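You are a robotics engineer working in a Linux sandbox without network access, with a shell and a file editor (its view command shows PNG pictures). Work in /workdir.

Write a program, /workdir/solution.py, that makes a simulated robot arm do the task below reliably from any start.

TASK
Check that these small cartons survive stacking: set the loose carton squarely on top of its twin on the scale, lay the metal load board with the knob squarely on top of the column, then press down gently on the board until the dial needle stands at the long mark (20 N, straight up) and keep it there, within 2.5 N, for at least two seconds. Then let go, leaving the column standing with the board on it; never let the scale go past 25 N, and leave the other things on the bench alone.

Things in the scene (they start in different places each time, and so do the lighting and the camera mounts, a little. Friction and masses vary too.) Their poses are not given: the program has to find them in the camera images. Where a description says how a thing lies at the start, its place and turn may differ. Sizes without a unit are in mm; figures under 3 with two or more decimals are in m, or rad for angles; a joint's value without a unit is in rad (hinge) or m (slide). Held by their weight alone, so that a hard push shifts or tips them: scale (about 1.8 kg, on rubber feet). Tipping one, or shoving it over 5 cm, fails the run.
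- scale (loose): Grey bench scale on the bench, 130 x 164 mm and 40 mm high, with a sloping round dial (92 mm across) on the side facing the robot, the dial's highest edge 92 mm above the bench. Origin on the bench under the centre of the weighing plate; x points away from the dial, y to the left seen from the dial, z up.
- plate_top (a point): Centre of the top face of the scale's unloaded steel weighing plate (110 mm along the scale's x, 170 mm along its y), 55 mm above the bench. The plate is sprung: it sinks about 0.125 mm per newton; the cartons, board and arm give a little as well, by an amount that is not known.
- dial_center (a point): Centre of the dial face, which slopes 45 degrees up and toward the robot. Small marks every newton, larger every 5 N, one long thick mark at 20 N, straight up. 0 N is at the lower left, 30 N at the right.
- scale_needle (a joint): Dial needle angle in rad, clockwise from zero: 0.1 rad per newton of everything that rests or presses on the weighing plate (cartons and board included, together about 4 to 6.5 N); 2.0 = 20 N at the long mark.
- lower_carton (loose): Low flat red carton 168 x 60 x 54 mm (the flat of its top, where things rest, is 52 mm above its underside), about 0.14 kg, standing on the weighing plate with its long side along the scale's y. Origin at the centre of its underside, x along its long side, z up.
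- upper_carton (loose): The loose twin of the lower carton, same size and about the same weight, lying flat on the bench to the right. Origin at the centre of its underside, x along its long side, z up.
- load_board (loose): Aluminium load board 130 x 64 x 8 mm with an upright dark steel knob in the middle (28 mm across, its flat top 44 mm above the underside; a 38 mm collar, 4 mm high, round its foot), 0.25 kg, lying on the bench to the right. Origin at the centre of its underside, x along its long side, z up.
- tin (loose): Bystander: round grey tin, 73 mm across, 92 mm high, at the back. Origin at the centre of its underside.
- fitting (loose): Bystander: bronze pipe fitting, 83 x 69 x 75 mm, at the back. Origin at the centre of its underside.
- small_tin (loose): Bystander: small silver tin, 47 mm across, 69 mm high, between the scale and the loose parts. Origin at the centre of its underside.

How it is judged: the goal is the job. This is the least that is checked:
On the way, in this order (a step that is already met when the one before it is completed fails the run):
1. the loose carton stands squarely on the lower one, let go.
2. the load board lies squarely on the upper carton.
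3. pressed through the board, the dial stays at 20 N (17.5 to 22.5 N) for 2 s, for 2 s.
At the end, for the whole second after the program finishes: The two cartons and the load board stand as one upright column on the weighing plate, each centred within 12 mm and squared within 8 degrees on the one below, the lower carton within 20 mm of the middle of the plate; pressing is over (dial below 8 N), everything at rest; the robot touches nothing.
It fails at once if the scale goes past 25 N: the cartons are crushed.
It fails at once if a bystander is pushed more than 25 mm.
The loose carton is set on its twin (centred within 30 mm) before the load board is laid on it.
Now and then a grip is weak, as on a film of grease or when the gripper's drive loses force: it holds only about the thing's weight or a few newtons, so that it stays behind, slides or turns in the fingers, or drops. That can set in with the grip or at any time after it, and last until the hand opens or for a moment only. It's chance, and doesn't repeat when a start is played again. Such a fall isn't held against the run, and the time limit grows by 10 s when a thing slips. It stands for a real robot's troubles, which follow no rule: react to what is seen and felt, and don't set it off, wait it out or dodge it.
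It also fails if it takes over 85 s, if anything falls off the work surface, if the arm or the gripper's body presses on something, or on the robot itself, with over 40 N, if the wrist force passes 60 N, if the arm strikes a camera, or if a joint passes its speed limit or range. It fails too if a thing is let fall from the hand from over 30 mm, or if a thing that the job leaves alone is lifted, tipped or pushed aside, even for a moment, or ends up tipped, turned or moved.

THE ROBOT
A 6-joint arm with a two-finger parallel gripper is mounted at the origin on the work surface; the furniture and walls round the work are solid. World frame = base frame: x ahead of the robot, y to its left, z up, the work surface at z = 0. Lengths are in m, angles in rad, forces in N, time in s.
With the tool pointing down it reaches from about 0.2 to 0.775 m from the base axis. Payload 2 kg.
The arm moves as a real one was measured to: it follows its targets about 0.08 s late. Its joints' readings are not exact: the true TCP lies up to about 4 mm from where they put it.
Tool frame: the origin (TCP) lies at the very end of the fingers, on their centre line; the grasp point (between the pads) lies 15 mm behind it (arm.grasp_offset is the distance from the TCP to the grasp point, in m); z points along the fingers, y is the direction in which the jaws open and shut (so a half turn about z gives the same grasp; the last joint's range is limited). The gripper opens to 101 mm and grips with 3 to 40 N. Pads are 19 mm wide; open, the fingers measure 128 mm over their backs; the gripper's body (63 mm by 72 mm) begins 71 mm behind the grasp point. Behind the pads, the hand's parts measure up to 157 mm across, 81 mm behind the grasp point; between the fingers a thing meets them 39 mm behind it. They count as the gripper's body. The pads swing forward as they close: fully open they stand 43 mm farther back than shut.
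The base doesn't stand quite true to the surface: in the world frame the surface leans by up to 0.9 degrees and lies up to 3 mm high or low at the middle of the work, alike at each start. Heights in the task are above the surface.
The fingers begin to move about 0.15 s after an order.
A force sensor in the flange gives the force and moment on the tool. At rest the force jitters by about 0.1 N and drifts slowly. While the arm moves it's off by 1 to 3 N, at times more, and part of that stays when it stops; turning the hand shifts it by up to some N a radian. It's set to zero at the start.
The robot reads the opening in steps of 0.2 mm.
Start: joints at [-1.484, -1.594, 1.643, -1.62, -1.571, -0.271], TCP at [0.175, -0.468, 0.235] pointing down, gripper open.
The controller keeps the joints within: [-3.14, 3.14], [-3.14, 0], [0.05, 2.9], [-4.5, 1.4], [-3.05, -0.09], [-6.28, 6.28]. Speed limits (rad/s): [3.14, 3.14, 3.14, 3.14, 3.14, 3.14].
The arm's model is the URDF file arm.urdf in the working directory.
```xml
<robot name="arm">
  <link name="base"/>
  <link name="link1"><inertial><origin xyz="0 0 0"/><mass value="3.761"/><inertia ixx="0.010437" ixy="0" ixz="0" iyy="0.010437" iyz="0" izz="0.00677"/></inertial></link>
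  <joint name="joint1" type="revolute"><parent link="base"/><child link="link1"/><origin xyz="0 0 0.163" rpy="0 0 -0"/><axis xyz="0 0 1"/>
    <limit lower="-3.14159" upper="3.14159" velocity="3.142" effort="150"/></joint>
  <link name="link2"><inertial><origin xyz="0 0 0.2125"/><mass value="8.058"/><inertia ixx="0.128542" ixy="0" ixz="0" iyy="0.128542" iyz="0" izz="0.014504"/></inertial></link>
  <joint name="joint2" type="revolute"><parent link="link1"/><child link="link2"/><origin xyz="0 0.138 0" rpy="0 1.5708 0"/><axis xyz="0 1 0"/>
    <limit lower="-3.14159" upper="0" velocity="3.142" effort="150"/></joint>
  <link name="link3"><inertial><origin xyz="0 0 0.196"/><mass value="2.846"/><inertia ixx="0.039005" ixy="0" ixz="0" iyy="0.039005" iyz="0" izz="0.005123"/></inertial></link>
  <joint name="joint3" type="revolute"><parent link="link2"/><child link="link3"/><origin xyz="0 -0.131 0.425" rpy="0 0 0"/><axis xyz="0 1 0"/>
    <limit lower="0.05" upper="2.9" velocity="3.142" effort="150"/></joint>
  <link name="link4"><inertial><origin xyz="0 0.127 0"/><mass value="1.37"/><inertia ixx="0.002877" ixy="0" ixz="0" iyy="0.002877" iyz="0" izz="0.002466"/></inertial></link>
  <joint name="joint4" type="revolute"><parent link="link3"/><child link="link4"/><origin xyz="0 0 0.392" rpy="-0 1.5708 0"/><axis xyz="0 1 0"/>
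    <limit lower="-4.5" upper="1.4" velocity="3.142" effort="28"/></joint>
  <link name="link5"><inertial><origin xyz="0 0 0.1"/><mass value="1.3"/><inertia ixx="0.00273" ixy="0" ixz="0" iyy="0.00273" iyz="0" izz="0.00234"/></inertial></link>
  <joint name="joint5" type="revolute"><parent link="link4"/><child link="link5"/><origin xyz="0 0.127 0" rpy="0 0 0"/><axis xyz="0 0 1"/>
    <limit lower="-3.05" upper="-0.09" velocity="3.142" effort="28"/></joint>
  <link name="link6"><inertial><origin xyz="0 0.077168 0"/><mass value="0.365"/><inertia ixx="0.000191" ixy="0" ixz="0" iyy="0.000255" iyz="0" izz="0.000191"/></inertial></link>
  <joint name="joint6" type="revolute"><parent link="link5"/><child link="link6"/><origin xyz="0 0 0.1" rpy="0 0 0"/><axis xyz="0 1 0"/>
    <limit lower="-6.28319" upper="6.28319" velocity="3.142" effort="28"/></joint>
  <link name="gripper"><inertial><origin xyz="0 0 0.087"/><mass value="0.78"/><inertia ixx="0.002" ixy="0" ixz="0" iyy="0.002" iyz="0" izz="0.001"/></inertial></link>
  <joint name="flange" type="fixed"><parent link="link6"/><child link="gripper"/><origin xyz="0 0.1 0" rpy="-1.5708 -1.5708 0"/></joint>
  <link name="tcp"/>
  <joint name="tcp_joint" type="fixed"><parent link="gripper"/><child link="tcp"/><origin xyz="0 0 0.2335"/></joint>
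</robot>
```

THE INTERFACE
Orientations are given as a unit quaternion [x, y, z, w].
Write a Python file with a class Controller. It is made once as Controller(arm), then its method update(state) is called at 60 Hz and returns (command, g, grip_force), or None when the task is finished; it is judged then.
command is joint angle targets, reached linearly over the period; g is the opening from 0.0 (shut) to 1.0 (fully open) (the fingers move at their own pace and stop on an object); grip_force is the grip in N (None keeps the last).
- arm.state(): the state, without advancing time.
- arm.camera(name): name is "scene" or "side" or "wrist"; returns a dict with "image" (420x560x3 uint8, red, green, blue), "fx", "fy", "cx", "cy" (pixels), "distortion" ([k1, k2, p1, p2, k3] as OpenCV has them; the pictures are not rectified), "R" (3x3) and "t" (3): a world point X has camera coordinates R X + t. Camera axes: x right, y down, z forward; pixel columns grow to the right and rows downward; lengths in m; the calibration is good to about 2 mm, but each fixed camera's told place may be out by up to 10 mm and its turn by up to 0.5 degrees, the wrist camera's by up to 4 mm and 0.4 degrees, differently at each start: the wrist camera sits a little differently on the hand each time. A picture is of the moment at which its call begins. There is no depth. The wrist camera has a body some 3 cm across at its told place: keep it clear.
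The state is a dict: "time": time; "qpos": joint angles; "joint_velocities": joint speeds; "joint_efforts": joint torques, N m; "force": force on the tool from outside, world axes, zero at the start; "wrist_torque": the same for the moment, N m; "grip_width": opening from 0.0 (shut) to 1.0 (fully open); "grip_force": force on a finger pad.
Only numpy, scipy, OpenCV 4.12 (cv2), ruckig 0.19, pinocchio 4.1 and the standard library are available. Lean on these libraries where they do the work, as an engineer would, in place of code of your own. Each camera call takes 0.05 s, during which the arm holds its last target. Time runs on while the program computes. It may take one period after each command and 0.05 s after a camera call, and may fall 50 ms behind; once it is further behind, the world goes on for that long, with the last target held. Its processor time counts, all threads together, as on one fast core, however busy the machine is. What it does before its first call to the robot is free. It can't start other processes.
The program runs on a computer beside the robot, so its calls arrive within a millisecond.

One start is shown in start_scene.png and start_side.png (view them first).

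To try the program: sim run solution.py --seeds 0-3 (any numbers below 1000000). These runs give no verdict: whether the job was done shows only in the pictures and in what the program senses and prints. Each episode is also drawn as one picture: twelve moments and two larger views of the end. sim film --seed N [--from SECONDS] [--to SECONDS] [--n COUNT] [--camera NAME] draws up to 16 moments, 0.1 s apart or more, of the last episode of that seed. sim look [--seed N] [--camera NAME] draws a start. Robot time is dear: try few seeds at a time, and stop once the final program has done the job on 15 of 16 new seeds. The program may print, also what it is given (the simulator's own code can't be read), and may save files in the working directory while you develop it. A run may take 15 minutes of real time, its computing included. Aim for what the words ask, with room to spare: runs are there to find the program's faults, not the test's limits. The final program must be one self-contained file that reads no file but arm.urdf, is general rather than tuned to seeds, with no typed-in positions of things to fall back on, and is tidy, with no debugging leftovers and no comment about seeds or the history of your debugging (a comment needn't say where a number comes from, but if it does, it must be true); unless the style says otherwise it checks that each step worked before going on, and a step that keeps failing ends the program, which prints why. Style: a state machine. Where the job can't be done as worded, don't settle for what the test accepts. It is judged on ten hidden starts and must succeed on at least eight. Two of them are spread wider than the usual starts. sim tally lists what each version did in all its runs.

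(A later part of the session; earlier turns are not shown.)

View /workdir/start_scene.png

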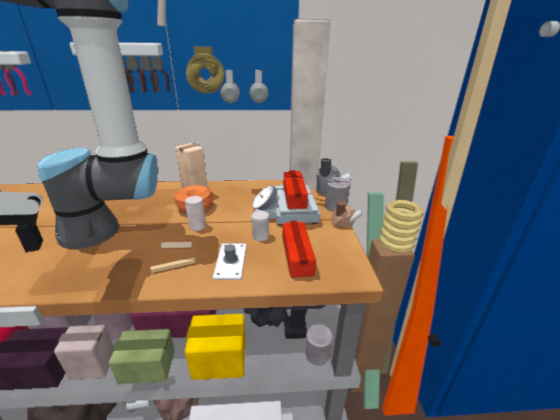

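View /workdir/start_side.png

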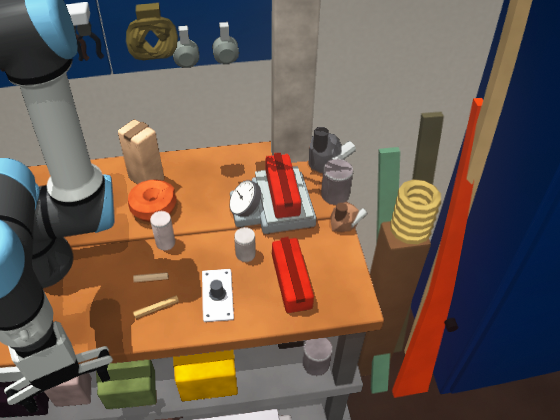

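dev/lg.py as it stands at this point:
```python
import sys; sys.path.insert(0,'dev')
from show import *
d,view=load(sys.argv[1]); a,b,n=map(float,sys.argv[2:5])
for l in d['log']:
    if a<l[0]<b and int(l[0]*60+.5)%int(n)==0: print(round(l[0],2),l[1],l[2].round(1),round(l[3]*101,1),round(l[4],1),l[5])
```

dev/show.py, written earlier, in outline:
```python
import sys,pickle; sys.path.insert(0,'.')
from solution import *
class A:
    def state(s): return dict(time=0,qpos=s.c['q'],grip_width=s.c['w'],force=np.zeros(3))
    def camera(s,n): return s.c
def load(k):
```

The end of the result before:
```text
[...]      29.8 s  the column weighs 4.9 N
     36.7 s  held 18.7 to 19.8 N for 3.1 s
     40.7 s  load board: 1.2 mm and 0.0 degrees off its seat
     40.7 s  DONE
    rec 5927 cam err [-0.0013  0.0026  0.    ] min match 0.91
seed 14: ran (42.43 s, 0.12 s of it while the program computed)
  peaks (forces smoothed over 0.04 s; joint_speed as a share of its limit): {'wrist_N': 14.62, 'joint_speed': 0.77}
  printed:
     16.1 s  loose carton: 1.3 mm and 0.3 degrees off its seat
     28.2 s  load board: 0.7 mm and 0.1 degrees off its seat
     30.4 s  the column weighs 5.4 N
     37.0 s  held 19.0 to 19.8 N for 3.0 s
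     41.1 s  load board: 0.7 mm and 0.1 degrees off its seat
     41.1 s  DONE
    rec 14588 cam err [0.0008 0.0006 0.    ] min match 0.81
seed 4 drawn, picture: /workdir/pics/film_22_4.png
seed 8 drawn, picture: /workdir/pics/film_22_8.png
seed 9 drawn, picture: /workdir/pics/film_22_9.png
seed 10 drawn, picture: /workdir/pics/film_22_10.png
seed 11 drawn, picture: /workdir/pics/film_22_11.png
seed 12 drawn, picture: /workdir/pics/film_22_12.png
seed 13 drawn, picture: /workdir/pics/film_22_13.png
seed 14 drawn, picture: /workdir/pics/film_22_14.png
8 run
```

```bash
cd /workdir; python dev/lg.py 69643 20.9 22.6 3; python dev/lg.py 20752 10.8 11.5 2;python dev/show.py 20752 9 18|cut -c1-170; python dev/lg.py 20752 14 15.9 4; python dev/show.py 4553 9 18|cut -c1-170;  python dev/show.py 69643 16 40|cut -c1-170
```

View /workdir/pics/film_22_9.png

```text
20.95 LIFT [-5.8 -1.5 -4.3] 26.9 27.1 [ 0.4176 -0.0999  0.0377  2.6524 -0.0017 -0.0001]
21.0 LIFT [-6.3 -1.6 -5.2] 26.9 27.1 [ 0.4176 -0.0999  0.0477  2.6525 -0.0016 -0.0001]
21.05 LIFT [-6.  -1.6 -3. ] 26.9 27.1 [ 0.4176 -0.1     0.0594  2.6524 -0.0016 -0.0001]
21.1 LIFT [-6.  -1.  -3.6] 26.9 27.1 [ 0.4177 -0.1     0.0727  2.6525 -0.0015 -0.0001]
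21.15 LIFT [-6.5 -0.8 -4.5] 26.9 27.1 [ 0.4178 -0.1001  0.087   2.6525 -0.0012 -0.0001]
21.2 LIFT [-5.6 -0.5 -3.7] 26.9 27.1 [ 0.418  -0.1001  0.1019  2.6525 -0.0007 -0.0001]
21.25 LIFT [-5.5 -1.  -3.7] 26.9 26.8 [ 0.418  -0.1002  0.1169  2.6525 -0.0006 -0.0001]
21.3 LIFT [-6.1 -1.3 -3.5] 26.9 22.8 [ 0.418  -0.1002  0.1319  2.6525 -0.0004 -0.    ]
21.35 LIFT [-7.5 -1.8 -2.5] 26.9 17.1 [ 0.4181 -0.1002  0.1468  2.6525 -0.0002 -0.    ]
21.4 LIFT [-7.2 -1.1  0.2] 25.1 0.0 [ 0.4182 -0.1003  0.1612  2.6525  0.0002  0.    ]
21.45 LIFT [-7.1 -1.1  1.3] 18.4 0.0 [ 0.4183 -0.1003  0.1738  2.6525  0.001   0.    ]
21.5 LIFT [-7.1 -1.   1.1] 18.0 0.0 [ 0.4185 -0.1004  0.1828  2.6525  0.0019  0.0001]
21.55 PUT_BACK [-6.7 -0.7  0.2] 18.0 0.0 [ 0.4185 -0.1004  0.1873  2.6525  0.0022  0.0002]
21.6 PUT_BACK [-6.1 -0.8 -0.5] 18.0 0.0 [ 0.4183 -0.1003  0.1885  2.6525  0.0016  0.0001]
21.65 PUT_BACK [-6.3 -0.6 -0.9] 18.0 0.0 [ 0.4181 -0.1002  0.1887  2.6525  0.0007  0.0001]
21.7 PUT_BACK [-6.  -0.7 -0.7] 19.1 0.0 [ 0.418  -0.1002  0.1887  2.6525  0.0003  0.    ]
21.75 PUT_BACK [-6.1 -0.7 -0.7] 25.1 0.0 [ 0.418  -0.1002  0.1887  2.6525  0.0003  0.    ]
21.8 PUT_BACK [-6.1 -0.6 -0.6] 31.5 0.0 [ 0.418  -0.1001  0.1886  2.6525  0.0001  0.    ]
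21.85 PUT_BACK [-6.3 -0.6 -0.8] 37.9 0.0 [ 0.418  -0.1001  0.1886  2.6525  0.     -0.    ]
21.9 PUT_BACK [-6.1 -0.7 -0.8] 44.3 0.0 [ 0.4179 -0.1001  0.1886  2.6525  0.      0.    ]
21.95 PUT_BACK [-6.1 -0.7 -0.9] 47.8 0.0 [ 0.4179 -0.1002  0.1886  2.6525  0.      0.    ]
22.0 PUT_BACK [-6.2 -0.5 -0.9] 48.0 0.0 [ 0.4179 -0.1001  0.1886  2.6525  0.      0.    ]
22.05 PUT_BACK [-6.2 -0.5 -0.9] 48.0 0.0 [ 0.4179 -0.1001  0.1886  2.6525 -0.      0.    ]
22.1 PUT_BACK [-6.1 -0.5 -0.9] 48.0 0.0 [ 0.4179 -0.1001  0.1886  2.6525 -0.      0.    ]
22.15 PUT_BACK [-6.2 -0.6 -1.1] 48.0 0.0 [ 0.4179 -0.1001  0.1887  2.6525 -0.0001 -0.    ]
22.2 PUT_BACK [-6.2 -0.6 -1.1] 48.0 0.0 [ 0.4179 -0.1001  0.1893  2.6525 -0.0003 -0.    ]
22.25 PUT_BACK [-6.9 -0.3 -2.1] 48.0 0.0 [ 0.4178 -0.1     0.1913  2.6525 -0.0009 -0.0001]
22.3 PUT_BACK [-6.8 -0.4 -2.8] 48.0 0.0 [ 0.4177 -0.1     0.1959  2.6524 -0.0013 -0.0001]
22.35 PUT_BACK [-6.4 -1.1 -1.7] 48.0 0.0 [ 0.4177 -0.1     0.2034  2.6525 -0.0014 -0.0001]
22.4 PUT_BACK [-6.8 -1.3 -0.4] 48.0 0.0 [ 0.4178 -0.1     0.2132  2.6525 -0.0012 -0.0001]
22.45 PUT_BACK [-5.4 -0.9 -0.1] 48.0 0.0 [ 0.4179 -0.1001  0.2243  2.6525 -0.0006 -0.0001]
22.5 PUT_BACK [-6.4  0.3 -0.6] 48.0 0.0 [ 0.4181 -0.1002  0.2353  2.6525  0.0001  0.    ]
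22.55 PUT_BACK [-5.4 -0.6  0.5] 48.0 0.0 [ 0.4182 -0.1003  0.2449  2.6525  0.0007  0.0001]
10.81 LIFT [ 4.6 -0.4 -1.4] 59.8 22.4 [ 0.5812 -0.1518  0.1603 -0.3937 -0.0006 -0.0001]
10.82 CARRY [ 5.  -0.5 -1.6] 59.8 22.4 [ 0.5812 -0.1518  0.1606 -0.3937 -0.0004 -0.0001]
10.89 CARRY [ 5.1 -0.9 -2.3] 59.8 22.4 [ 0.5811 -0.1518  0.1611 -0.3938 -0.0001 -0.    ]
10.91 CARRY [ 5.  -1.  -2.2] 59.8 22.4 [ 0.5811 -0.1518  0.1611 -0.3937 -0.      0.    ]
10.93 CARRY [ 5.  -0.9 -2.3] 59.8 22.4 [ 0.5811 -0.1518  0.1611 -0.3938  0.0001  0.    ]
10.99 CARRY [ 5.2 -0.9 -1.9] 59.8 22.4 [ 0.581  -0.1516  0.1611 -0.3947  0.0002  0.    ]
11.01 CARRY [ 5.1 -0.6 -2.1] 59.8 22.4 [ 0.581  -0.1515  0.1611 -0.3955  0.0003 -0.    ]
11.03 CARRY [ 5.1 -0.7 -2.1] 59.8 22.4 [ 0.581  -0.1513  0.1611 -0.3968  0.0003 -0.    ]
11.09 CARRY [ 4.6 -1.2 -2.1] 59.8 18.9 [ 0.5808 -0.1493  0.1611 -0.4076  0.0003 -0.    ]
11.11 CARRY [ 4.7 -1.2 -2.1] 59.8 15.5 [ 0.5807 -0.1484  0.161  -0.412   0.0005 -0.    ]
11.12 CARRY [ 4.8 -1.8 -1.9] 59.9 13.9 [ 0.5806 -0.1474  0.161  -0.4173  0.0004 -0.    ]
11.19 CARRY [ 4.1 -1.4 -1.5] 59.6 27.1 [ 0.5801 -0.1417  0.1609 -0.4462  0.0006 -0.0001]
11.21 CARRY [ 3.3 -1.8 -1.6] 59.6 27.1 [ 0.58   -0.1399  0.161  -0.4555  0.0005 -0.0001]
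11.22 CARRY [ 4.  -1.4 -1.4] 59.6 27.1 [ 0.5798 -0.1379  0.161  -0.4656  0.0005 -0.0001]
11.29 CARRY [ 4.8 -1.  -0.4] 59.6 27.2 [ 0.579  -0.1284  0.161  -0.5143  0.0004 -0.0001]
11.31 CARRY [ 3.5 -1.2 -0.4] 59.6 27.2 [ 0.5788 -0.1255  0.161  -0.5285  0.0004 -0.0001]
11.32 CARRY [ 4.1 -2.1 -1.5] 59.6 27.2 [ 0.5785 -0.1226  0.161  -0.5437  0.0005 -0.0001]
11.39 CARRY [ 3.6 -2.6 -2.2] 59.6 27.2 [ 0.5774 -0.109   0.161  -0.6123  0.0004 -0.0002]
11.41 CARRY [ 3.7 -1.6 -1.6] 59.6 27.2 [ 0.5771 -0.1052  0.161  -0.6315  0.0004 -0.0002]
11.43 CARRY [ 3.1 -1.  -1.3] 59.6 27.2 [ 0.5767 -0.1012  0.161  -0.6516  0.0005 -0.0002]
11.49 CARRY [ 3.5 -1.9 -1.6] 59.6 27.2 [ 0.5753 -0.0838  0.161  -0.7393  0.0004 -0.0003]
8 9.7 GRIP loose carton [ 0.5816 -0.1517  0.0008  2.7516  0.0012  0.0001] held [ 0.0003  0.0002 -0.0101 -3.1379  0.0009  0.0002] 0.99 59.8
9 10.8 LIFT loose carton [ 0.5816 -0.1516  0.1508  2.7474 -0.0006  0.0002] held [ 0.0003  0.0004 -0.0097  3.1411 -0.001   0.0002] 0.99 59.8
10 12.5 SET_DOWN loose carton [ 0.5582  0.1207  0.1484  1.3711 -0.0211  0.0005] held [-0.0007  0.0003 -0.0127  3.1401 -0.0211  0.0001] 1.0 59.6
11 15.3 SET_DOWN loose carton [ 0.558   0.1195  0.1058  1.3717  0.0033 -0.0002] held [ 0.0004  0.0002 -0.0144  3.1413  0.0032  0.    ] 0.99 59.6
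12 17.4 INSPECT loose carton [0.5574 0.1197 0.1057 1.37   0.002  0.0006] held [ 0.0001 -0.0005 -0.1454  3.1359  0.002   0.0005] 0.98 100.9
14.01 SET_DOWN [-1.7  3.3 -1.4] 59.6 27.2 [ 0.5577  0.12    0.141  -1.7696 -0.0001 -0.0004]
14.12 SET_DOWN [-2.1  3.2 -1.1] 59.6 27.2 [ 0.5577  0.12    0.1391 -1.7696 -0.0001 -0.0004]
14.19 SET_DOWN [-1.7  2.8 -1.2] 59.6 27.2 [ 0.5577  0.12    0.138  -1.7696 -0.0001 -0.0004]
14.21 SET_DOWN [-1.8  3.  -1.2] 59.6 27.2 [ 0.5577  0.12    0.1378 -1.7696 -0.0001 -0.0004]
14.32 SET_DOWN [-1.4  3.2 -0.9] 59.6 27.2 [ 0.5577  0.1201  0.1359 -1.7696 -0.0001 -0.0004]
14.39 SET_DOWN [-1.3  2.6 -1.3] 59.6 27.2 [ 0.5577  0.12    0.1348 -1.7696 -0.0001 -0.0004]
14.41 SET_DOWN [-1.3  2.8 -1.6] 59.6 27.2 [ 0.5577  0.12    0.1346 -1.7696 -0.0001 -0.0004]
14.53 SET_DOWN [-1.6  3.3 -1.4] 59.6 27.2 [ 0.5577  0.12    0.1327 -1.7696 -0.0001 -0.0004]
14.59 SET_DOWN [-1.5  3.4 -1. ] 59.6 27.2 [ 0.5577  0.12    0.1317 -1.7696 -0.0001 -0.0004]
14.61 SET_DOWN [-1.6  3.4 -1.5] 59.6 27.2 [ 0.5577  0.12    0.1314 -1.7696 -0.0001 -0.0004]
14.72 SET_DOWN [-1.5  2.6 -1.7] 59.6 27.2 [ 0.5577  0.1201  0.1295 -1.7696 -0.0001 -0.0004]
14.79 SET_DOWN [-1.9  3.2 -1.6] 59.6 27.2 [ 0.5577  0.12    0.1284 -1.7696 -0.0001 -0.0005]
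14.81 SET_DOWN [-1.8  3.2 -1.6] 59.6 27.2 [ 0.5577  0.12    0.1282 -1.7696 -0.     -0.0004]
14.93 SET_DOWN [-1.9  2.8 -1.4] 59.6 27.2 [ 0.5577  0.12    0.1263 -1.7696 -0.0001 -0.0004]
14.99 SET_DOWN [-2.5  3.5 -1.1] 59.6 27.2 [ 0.5577  0.12    0.1252 -1.7696 -0.0001 -0.0004]
15.01 SET_DOWN [-2.4  2.8 -0.9] 59.6 27.2 [ 0.5577  0.1201  0.125  -1.7696 -0.     -0.0004]
15.12 SET_DOWN [-2.1  2.9 -1.1] 59.6 27.2 [ 0.5577  0.12    0.1231 -1.7696 -0.0001 -0.0003]
15.19 SET_DOWN [-2.2  3.1 -1.2] 59.6 27.2 [ 0.5577  0.12    0.122  -1.7696 -0.0001 -0.0004]
15.21 SET_DOWN [-1.8  3.2 -1.3] 59.6 27.2 [ 0.5577  0.12    0.1218 -1.7696 -0.0001 -0.0004]
15.32 LET_GO [-4.7  2.3  5.8] 59.6 27.7 [ 0.5579  0.12    0.1202 -1.7696 -0.0001  0.0002]
15.39 LET_GO [-6.3  2.2  8.5] 59.6 28.0 [ 0.5579  0.12    0.1197 -1.7696 -0.0001  0.0005]
15.41 LET_GO [-6.1  2.3  8.6] 59.6 28.1 [ 0.5579  0.1199  0.1197 -1.7696 -0.0001  0.0005]
15.53 LET_GO [-6.6  2.1  9.2] 59.6 28.1 [ 0.5579  0.12    0.1197 -1.7696 -0.0001  0.0007]
15.59 LET_GO [-2.3  3.3  0.2] 66.7 0.0 [ 0.5579  0.12    0.1193 -1.7696  0.      0.0003]
15.61 LET_GO [-2.1  3.2  0.2] 68.8 0.0 [ 0.5578  0.12    0.1192 -1.7696  0.0001  0.0002]
15.72 LET_GO [-2.   3.   0.1] 79.9 0.0 [ 0.5578  0.12    0.1191 -1.7696  0.      0.    ]
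15.79 LET_GO [-2.   2.9  0.1] 80.1 0.0 [ 0.5578  0.12    0.1191 -1.7696 -0.     -0.    ]
15.81 LET_GO [-1.9  3.   0. ] 80.1 0.0 [ 0.5578  0.12    0.1191 -1.7696 -0.     -0.    ]
7 9.1 GRIP loose carton [ 0.497  -0.1968 -0.0021  2.8419  0.003  -0.0004] held [ 0.0101 -0.0004 -0.0084  3.1403  0.0027 -0.0004] 0.91 59.8
8 10.2 LIFT loose carton [ 0.4965 -0.1967  0.1494  2.8411 -0.0113  0.0002] held [ 0.0096 -0.0005 -0.0082  3.1395 -0.0118 -0.    ] 0.93 59.8
9 12.0 SET_DOWN loose carton [ 0.5683  0.1006  0.146   1.3644 -0.0328  0.0002] held [ 0.0091 -0.0006 -0.0122  3.1412 -0.0328 -0.0001] 0.95 59.6
10 14.7 SET_DOWN loose carton [ 0.5685  0.1005  0.106   1.3625 -0.0271 -0.0004] held [ 0.0092 -0.0005 -0.0122  3.1399 -0.027  -0.0001] 0.99 59.8
11 17.0 INSPECT loose carton [0.5685 0.0992 0.1046 1.3631 0.0042 0.0002] held [ 0.0003  0.0002 -0.1453 -3.1412  0.0042  0.0002] 0.92 100.9
10 16.0 INSPECT loose carton [0.5807 0.1112 0.1073 1.8251 0.0057 0.0007] held [ 0.0009 -0.0006 -0.1454  3.1401  0.0057  0.0007] 0.98 100.9
12 18.1 FIND_PART load board [ 0.4179 -0.1001 -0.0029  1.0817 -0.0008  0.0076] held [-0.0098 -0.0009 -0.1479 -1.5363 -0.0008  0.0076] 0.99 100.9
14 20.5 GRIP load board [ 0.4184 -0.1003 -0.0016  1.0789 -0.0001 -0.0007] held [-0.0002 -0.     -0.0153 -1.5736 -0.     -0.0001] 1.0 26.9
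15 23.6 PUT_BACK load board [ 0.4236 -0.1028 -0.0028  1.0668 -0.0011  0.0068] held [-0.0062 -0.0003 -0.1449 -1.5857 -0.0011  0.0067] 1.0 100.9
17 26.0 GRIP load board [ 0.424  -0.103  -0.0016  1.0655  0.      0.0011] held [-0.0003 -0.     -0.0153 -1.5721 -0.      0.0017] 0.97 26.9
18 27.3 LIFT load board [ 0.4236 -0.1028  0.2038  1.0616  0.0001 -0.004 ] held [-0.     -0.     -0.0152 -1.5761  0.     -0.0038] 0.96 26.9
19 28.8 SET_DOWN load board [ 0.5805  0.1112  0.2041  1.8261 -0.0002 -0.0035] held [-0.0002 -0.     -0.0151 -1.571   0.     -0.0043] 0.8 26.9
20 31.9 SET_DOWN load board [ 0.5804  0.111   0.1573  1.825   0.0001 -0.0014] held [ 0.      0.0001 -0.0151 -1.5723  0.     -0.0014] 1.0 26.9
21 34.0 INSPECT load board [ 0.5796  0.1107  0.1584  1.8251 -0.0008  0.0016] held [ 0.0012  0.0001 -0.1458 -1.5709 -0.0008  0.0016] 1.0 100.9
```

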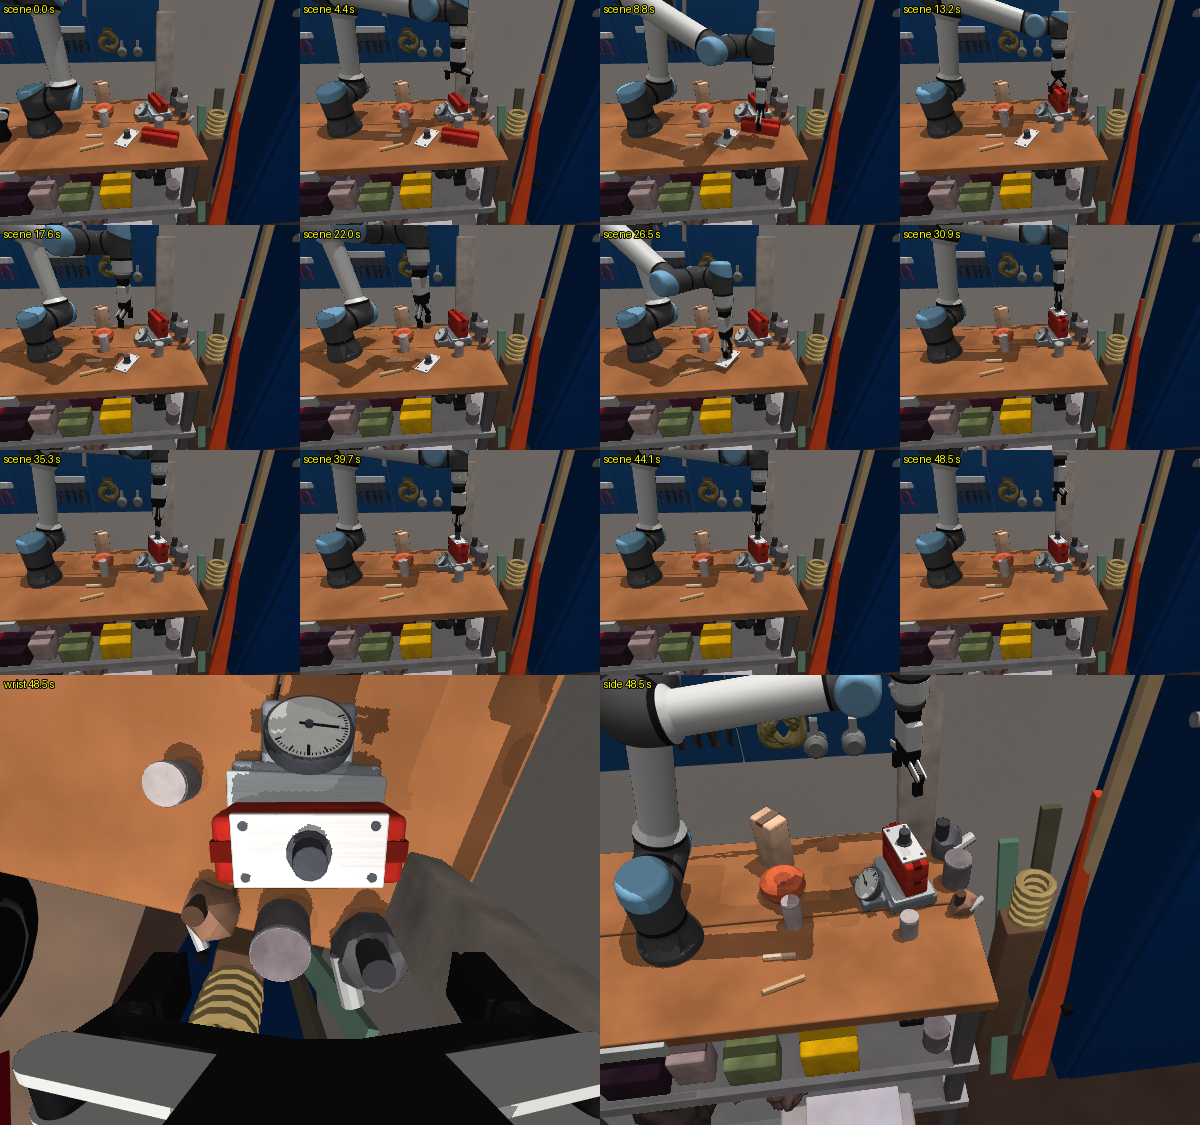

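```bash
cd /workdir; time (for s in $(seq 100 159); do sim look --seed $s --camera side >/dev/null; done)
cat > dev/coarse.py <<'E'
import sys; sys.path.insert(0,'dev')
from show import *
d,_=load(20752); base=d['shots'][0]; ims=[]; rows=[]
TIN=Part('tin','grey',np.array([[.0235*np.cos(a),.0235*np.sin(a),z] for a in np.arange(0,6.28,.3) for z in(0,.069)]),0,0,0,0,0,0,())
for s in range(100,160):
    c=dict(base); c['image']=cv2.imread(f'pics/look_{s}.png')[...,::-1].copy(); v=View(c); im=np.ascontiguousarray(v.image[...,::-1].astype('u1'))
    def S(p,z): return [q for g in search(v,p,[.5,0,z],.4,3) for q in search(v,p,g.translation,.03)]
    L=sorted(S(LOWER,.055),key=lambda p:-p.translation[1]); v.hide(transform(L[0],LOWER.points)); U=S(UPPER,0); B=S(BOARD,0)
    for p,P,col in((LOWER,L,(0,255,0)),(UPPER,U,(255,255,0)),(BOARD,B,(255,0,255))):
        cv2.polylines(im,[cv2.convexHull(v.project(transform(P[0],p.points)).astype('i4'))],True,col,1)
    rows.append(np.r_[vector(L[0])[[0,1,3]],vector(U[0])[[0,1]],vector(B[0])[[0,1]],np.hypot(*U[0].translation[:2]),np.hypot(*B[0].translation[:2]),len(L),len(U),len(B)])
    im=im[115:355,150:400].copy(); cv2.putText(im,str(s),(2,14),0,.5,(255,255,255),1); ims.append(im)
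rows=np.array(rows); print(rows.min(0),rows.max(0),sep='\n')
cv2.imwrite('m.png',cv2.resize(np.vstack([np.hstack(ims[i:i+10]) for i in range(0,60,10)]),None,fx=.8,fy=.8,interpolation=cv2.INTER_AREA))
E
python dev/coarse.py
```

View /workdir/m.png

```text

real	4m13.193s
user	0m2.315s
sys	0m0.603s
[ WARN:0@0.682] global loadsave.cpp:275 findDecoder imread_('pics/look_100.png'): can't open/read file: check file path/integrity
Traceback (most recent call last):
  File "/workdir/dev/coarse.py", line 6, in <module>
    c=dict(base); c['image']=cv2.imread(f'pics/look_{s}.png')[...,::-1].copy(); v=View(c); im=np.ascontiguousarray(v.image[...,::-1].astype('u1'))
                             ~~~~~~~~~~~~~~~~~~~~~~~~~~~~~~~~^^^^^^^^^^
TypeError: 'NoneType' object is not subscriptable
```

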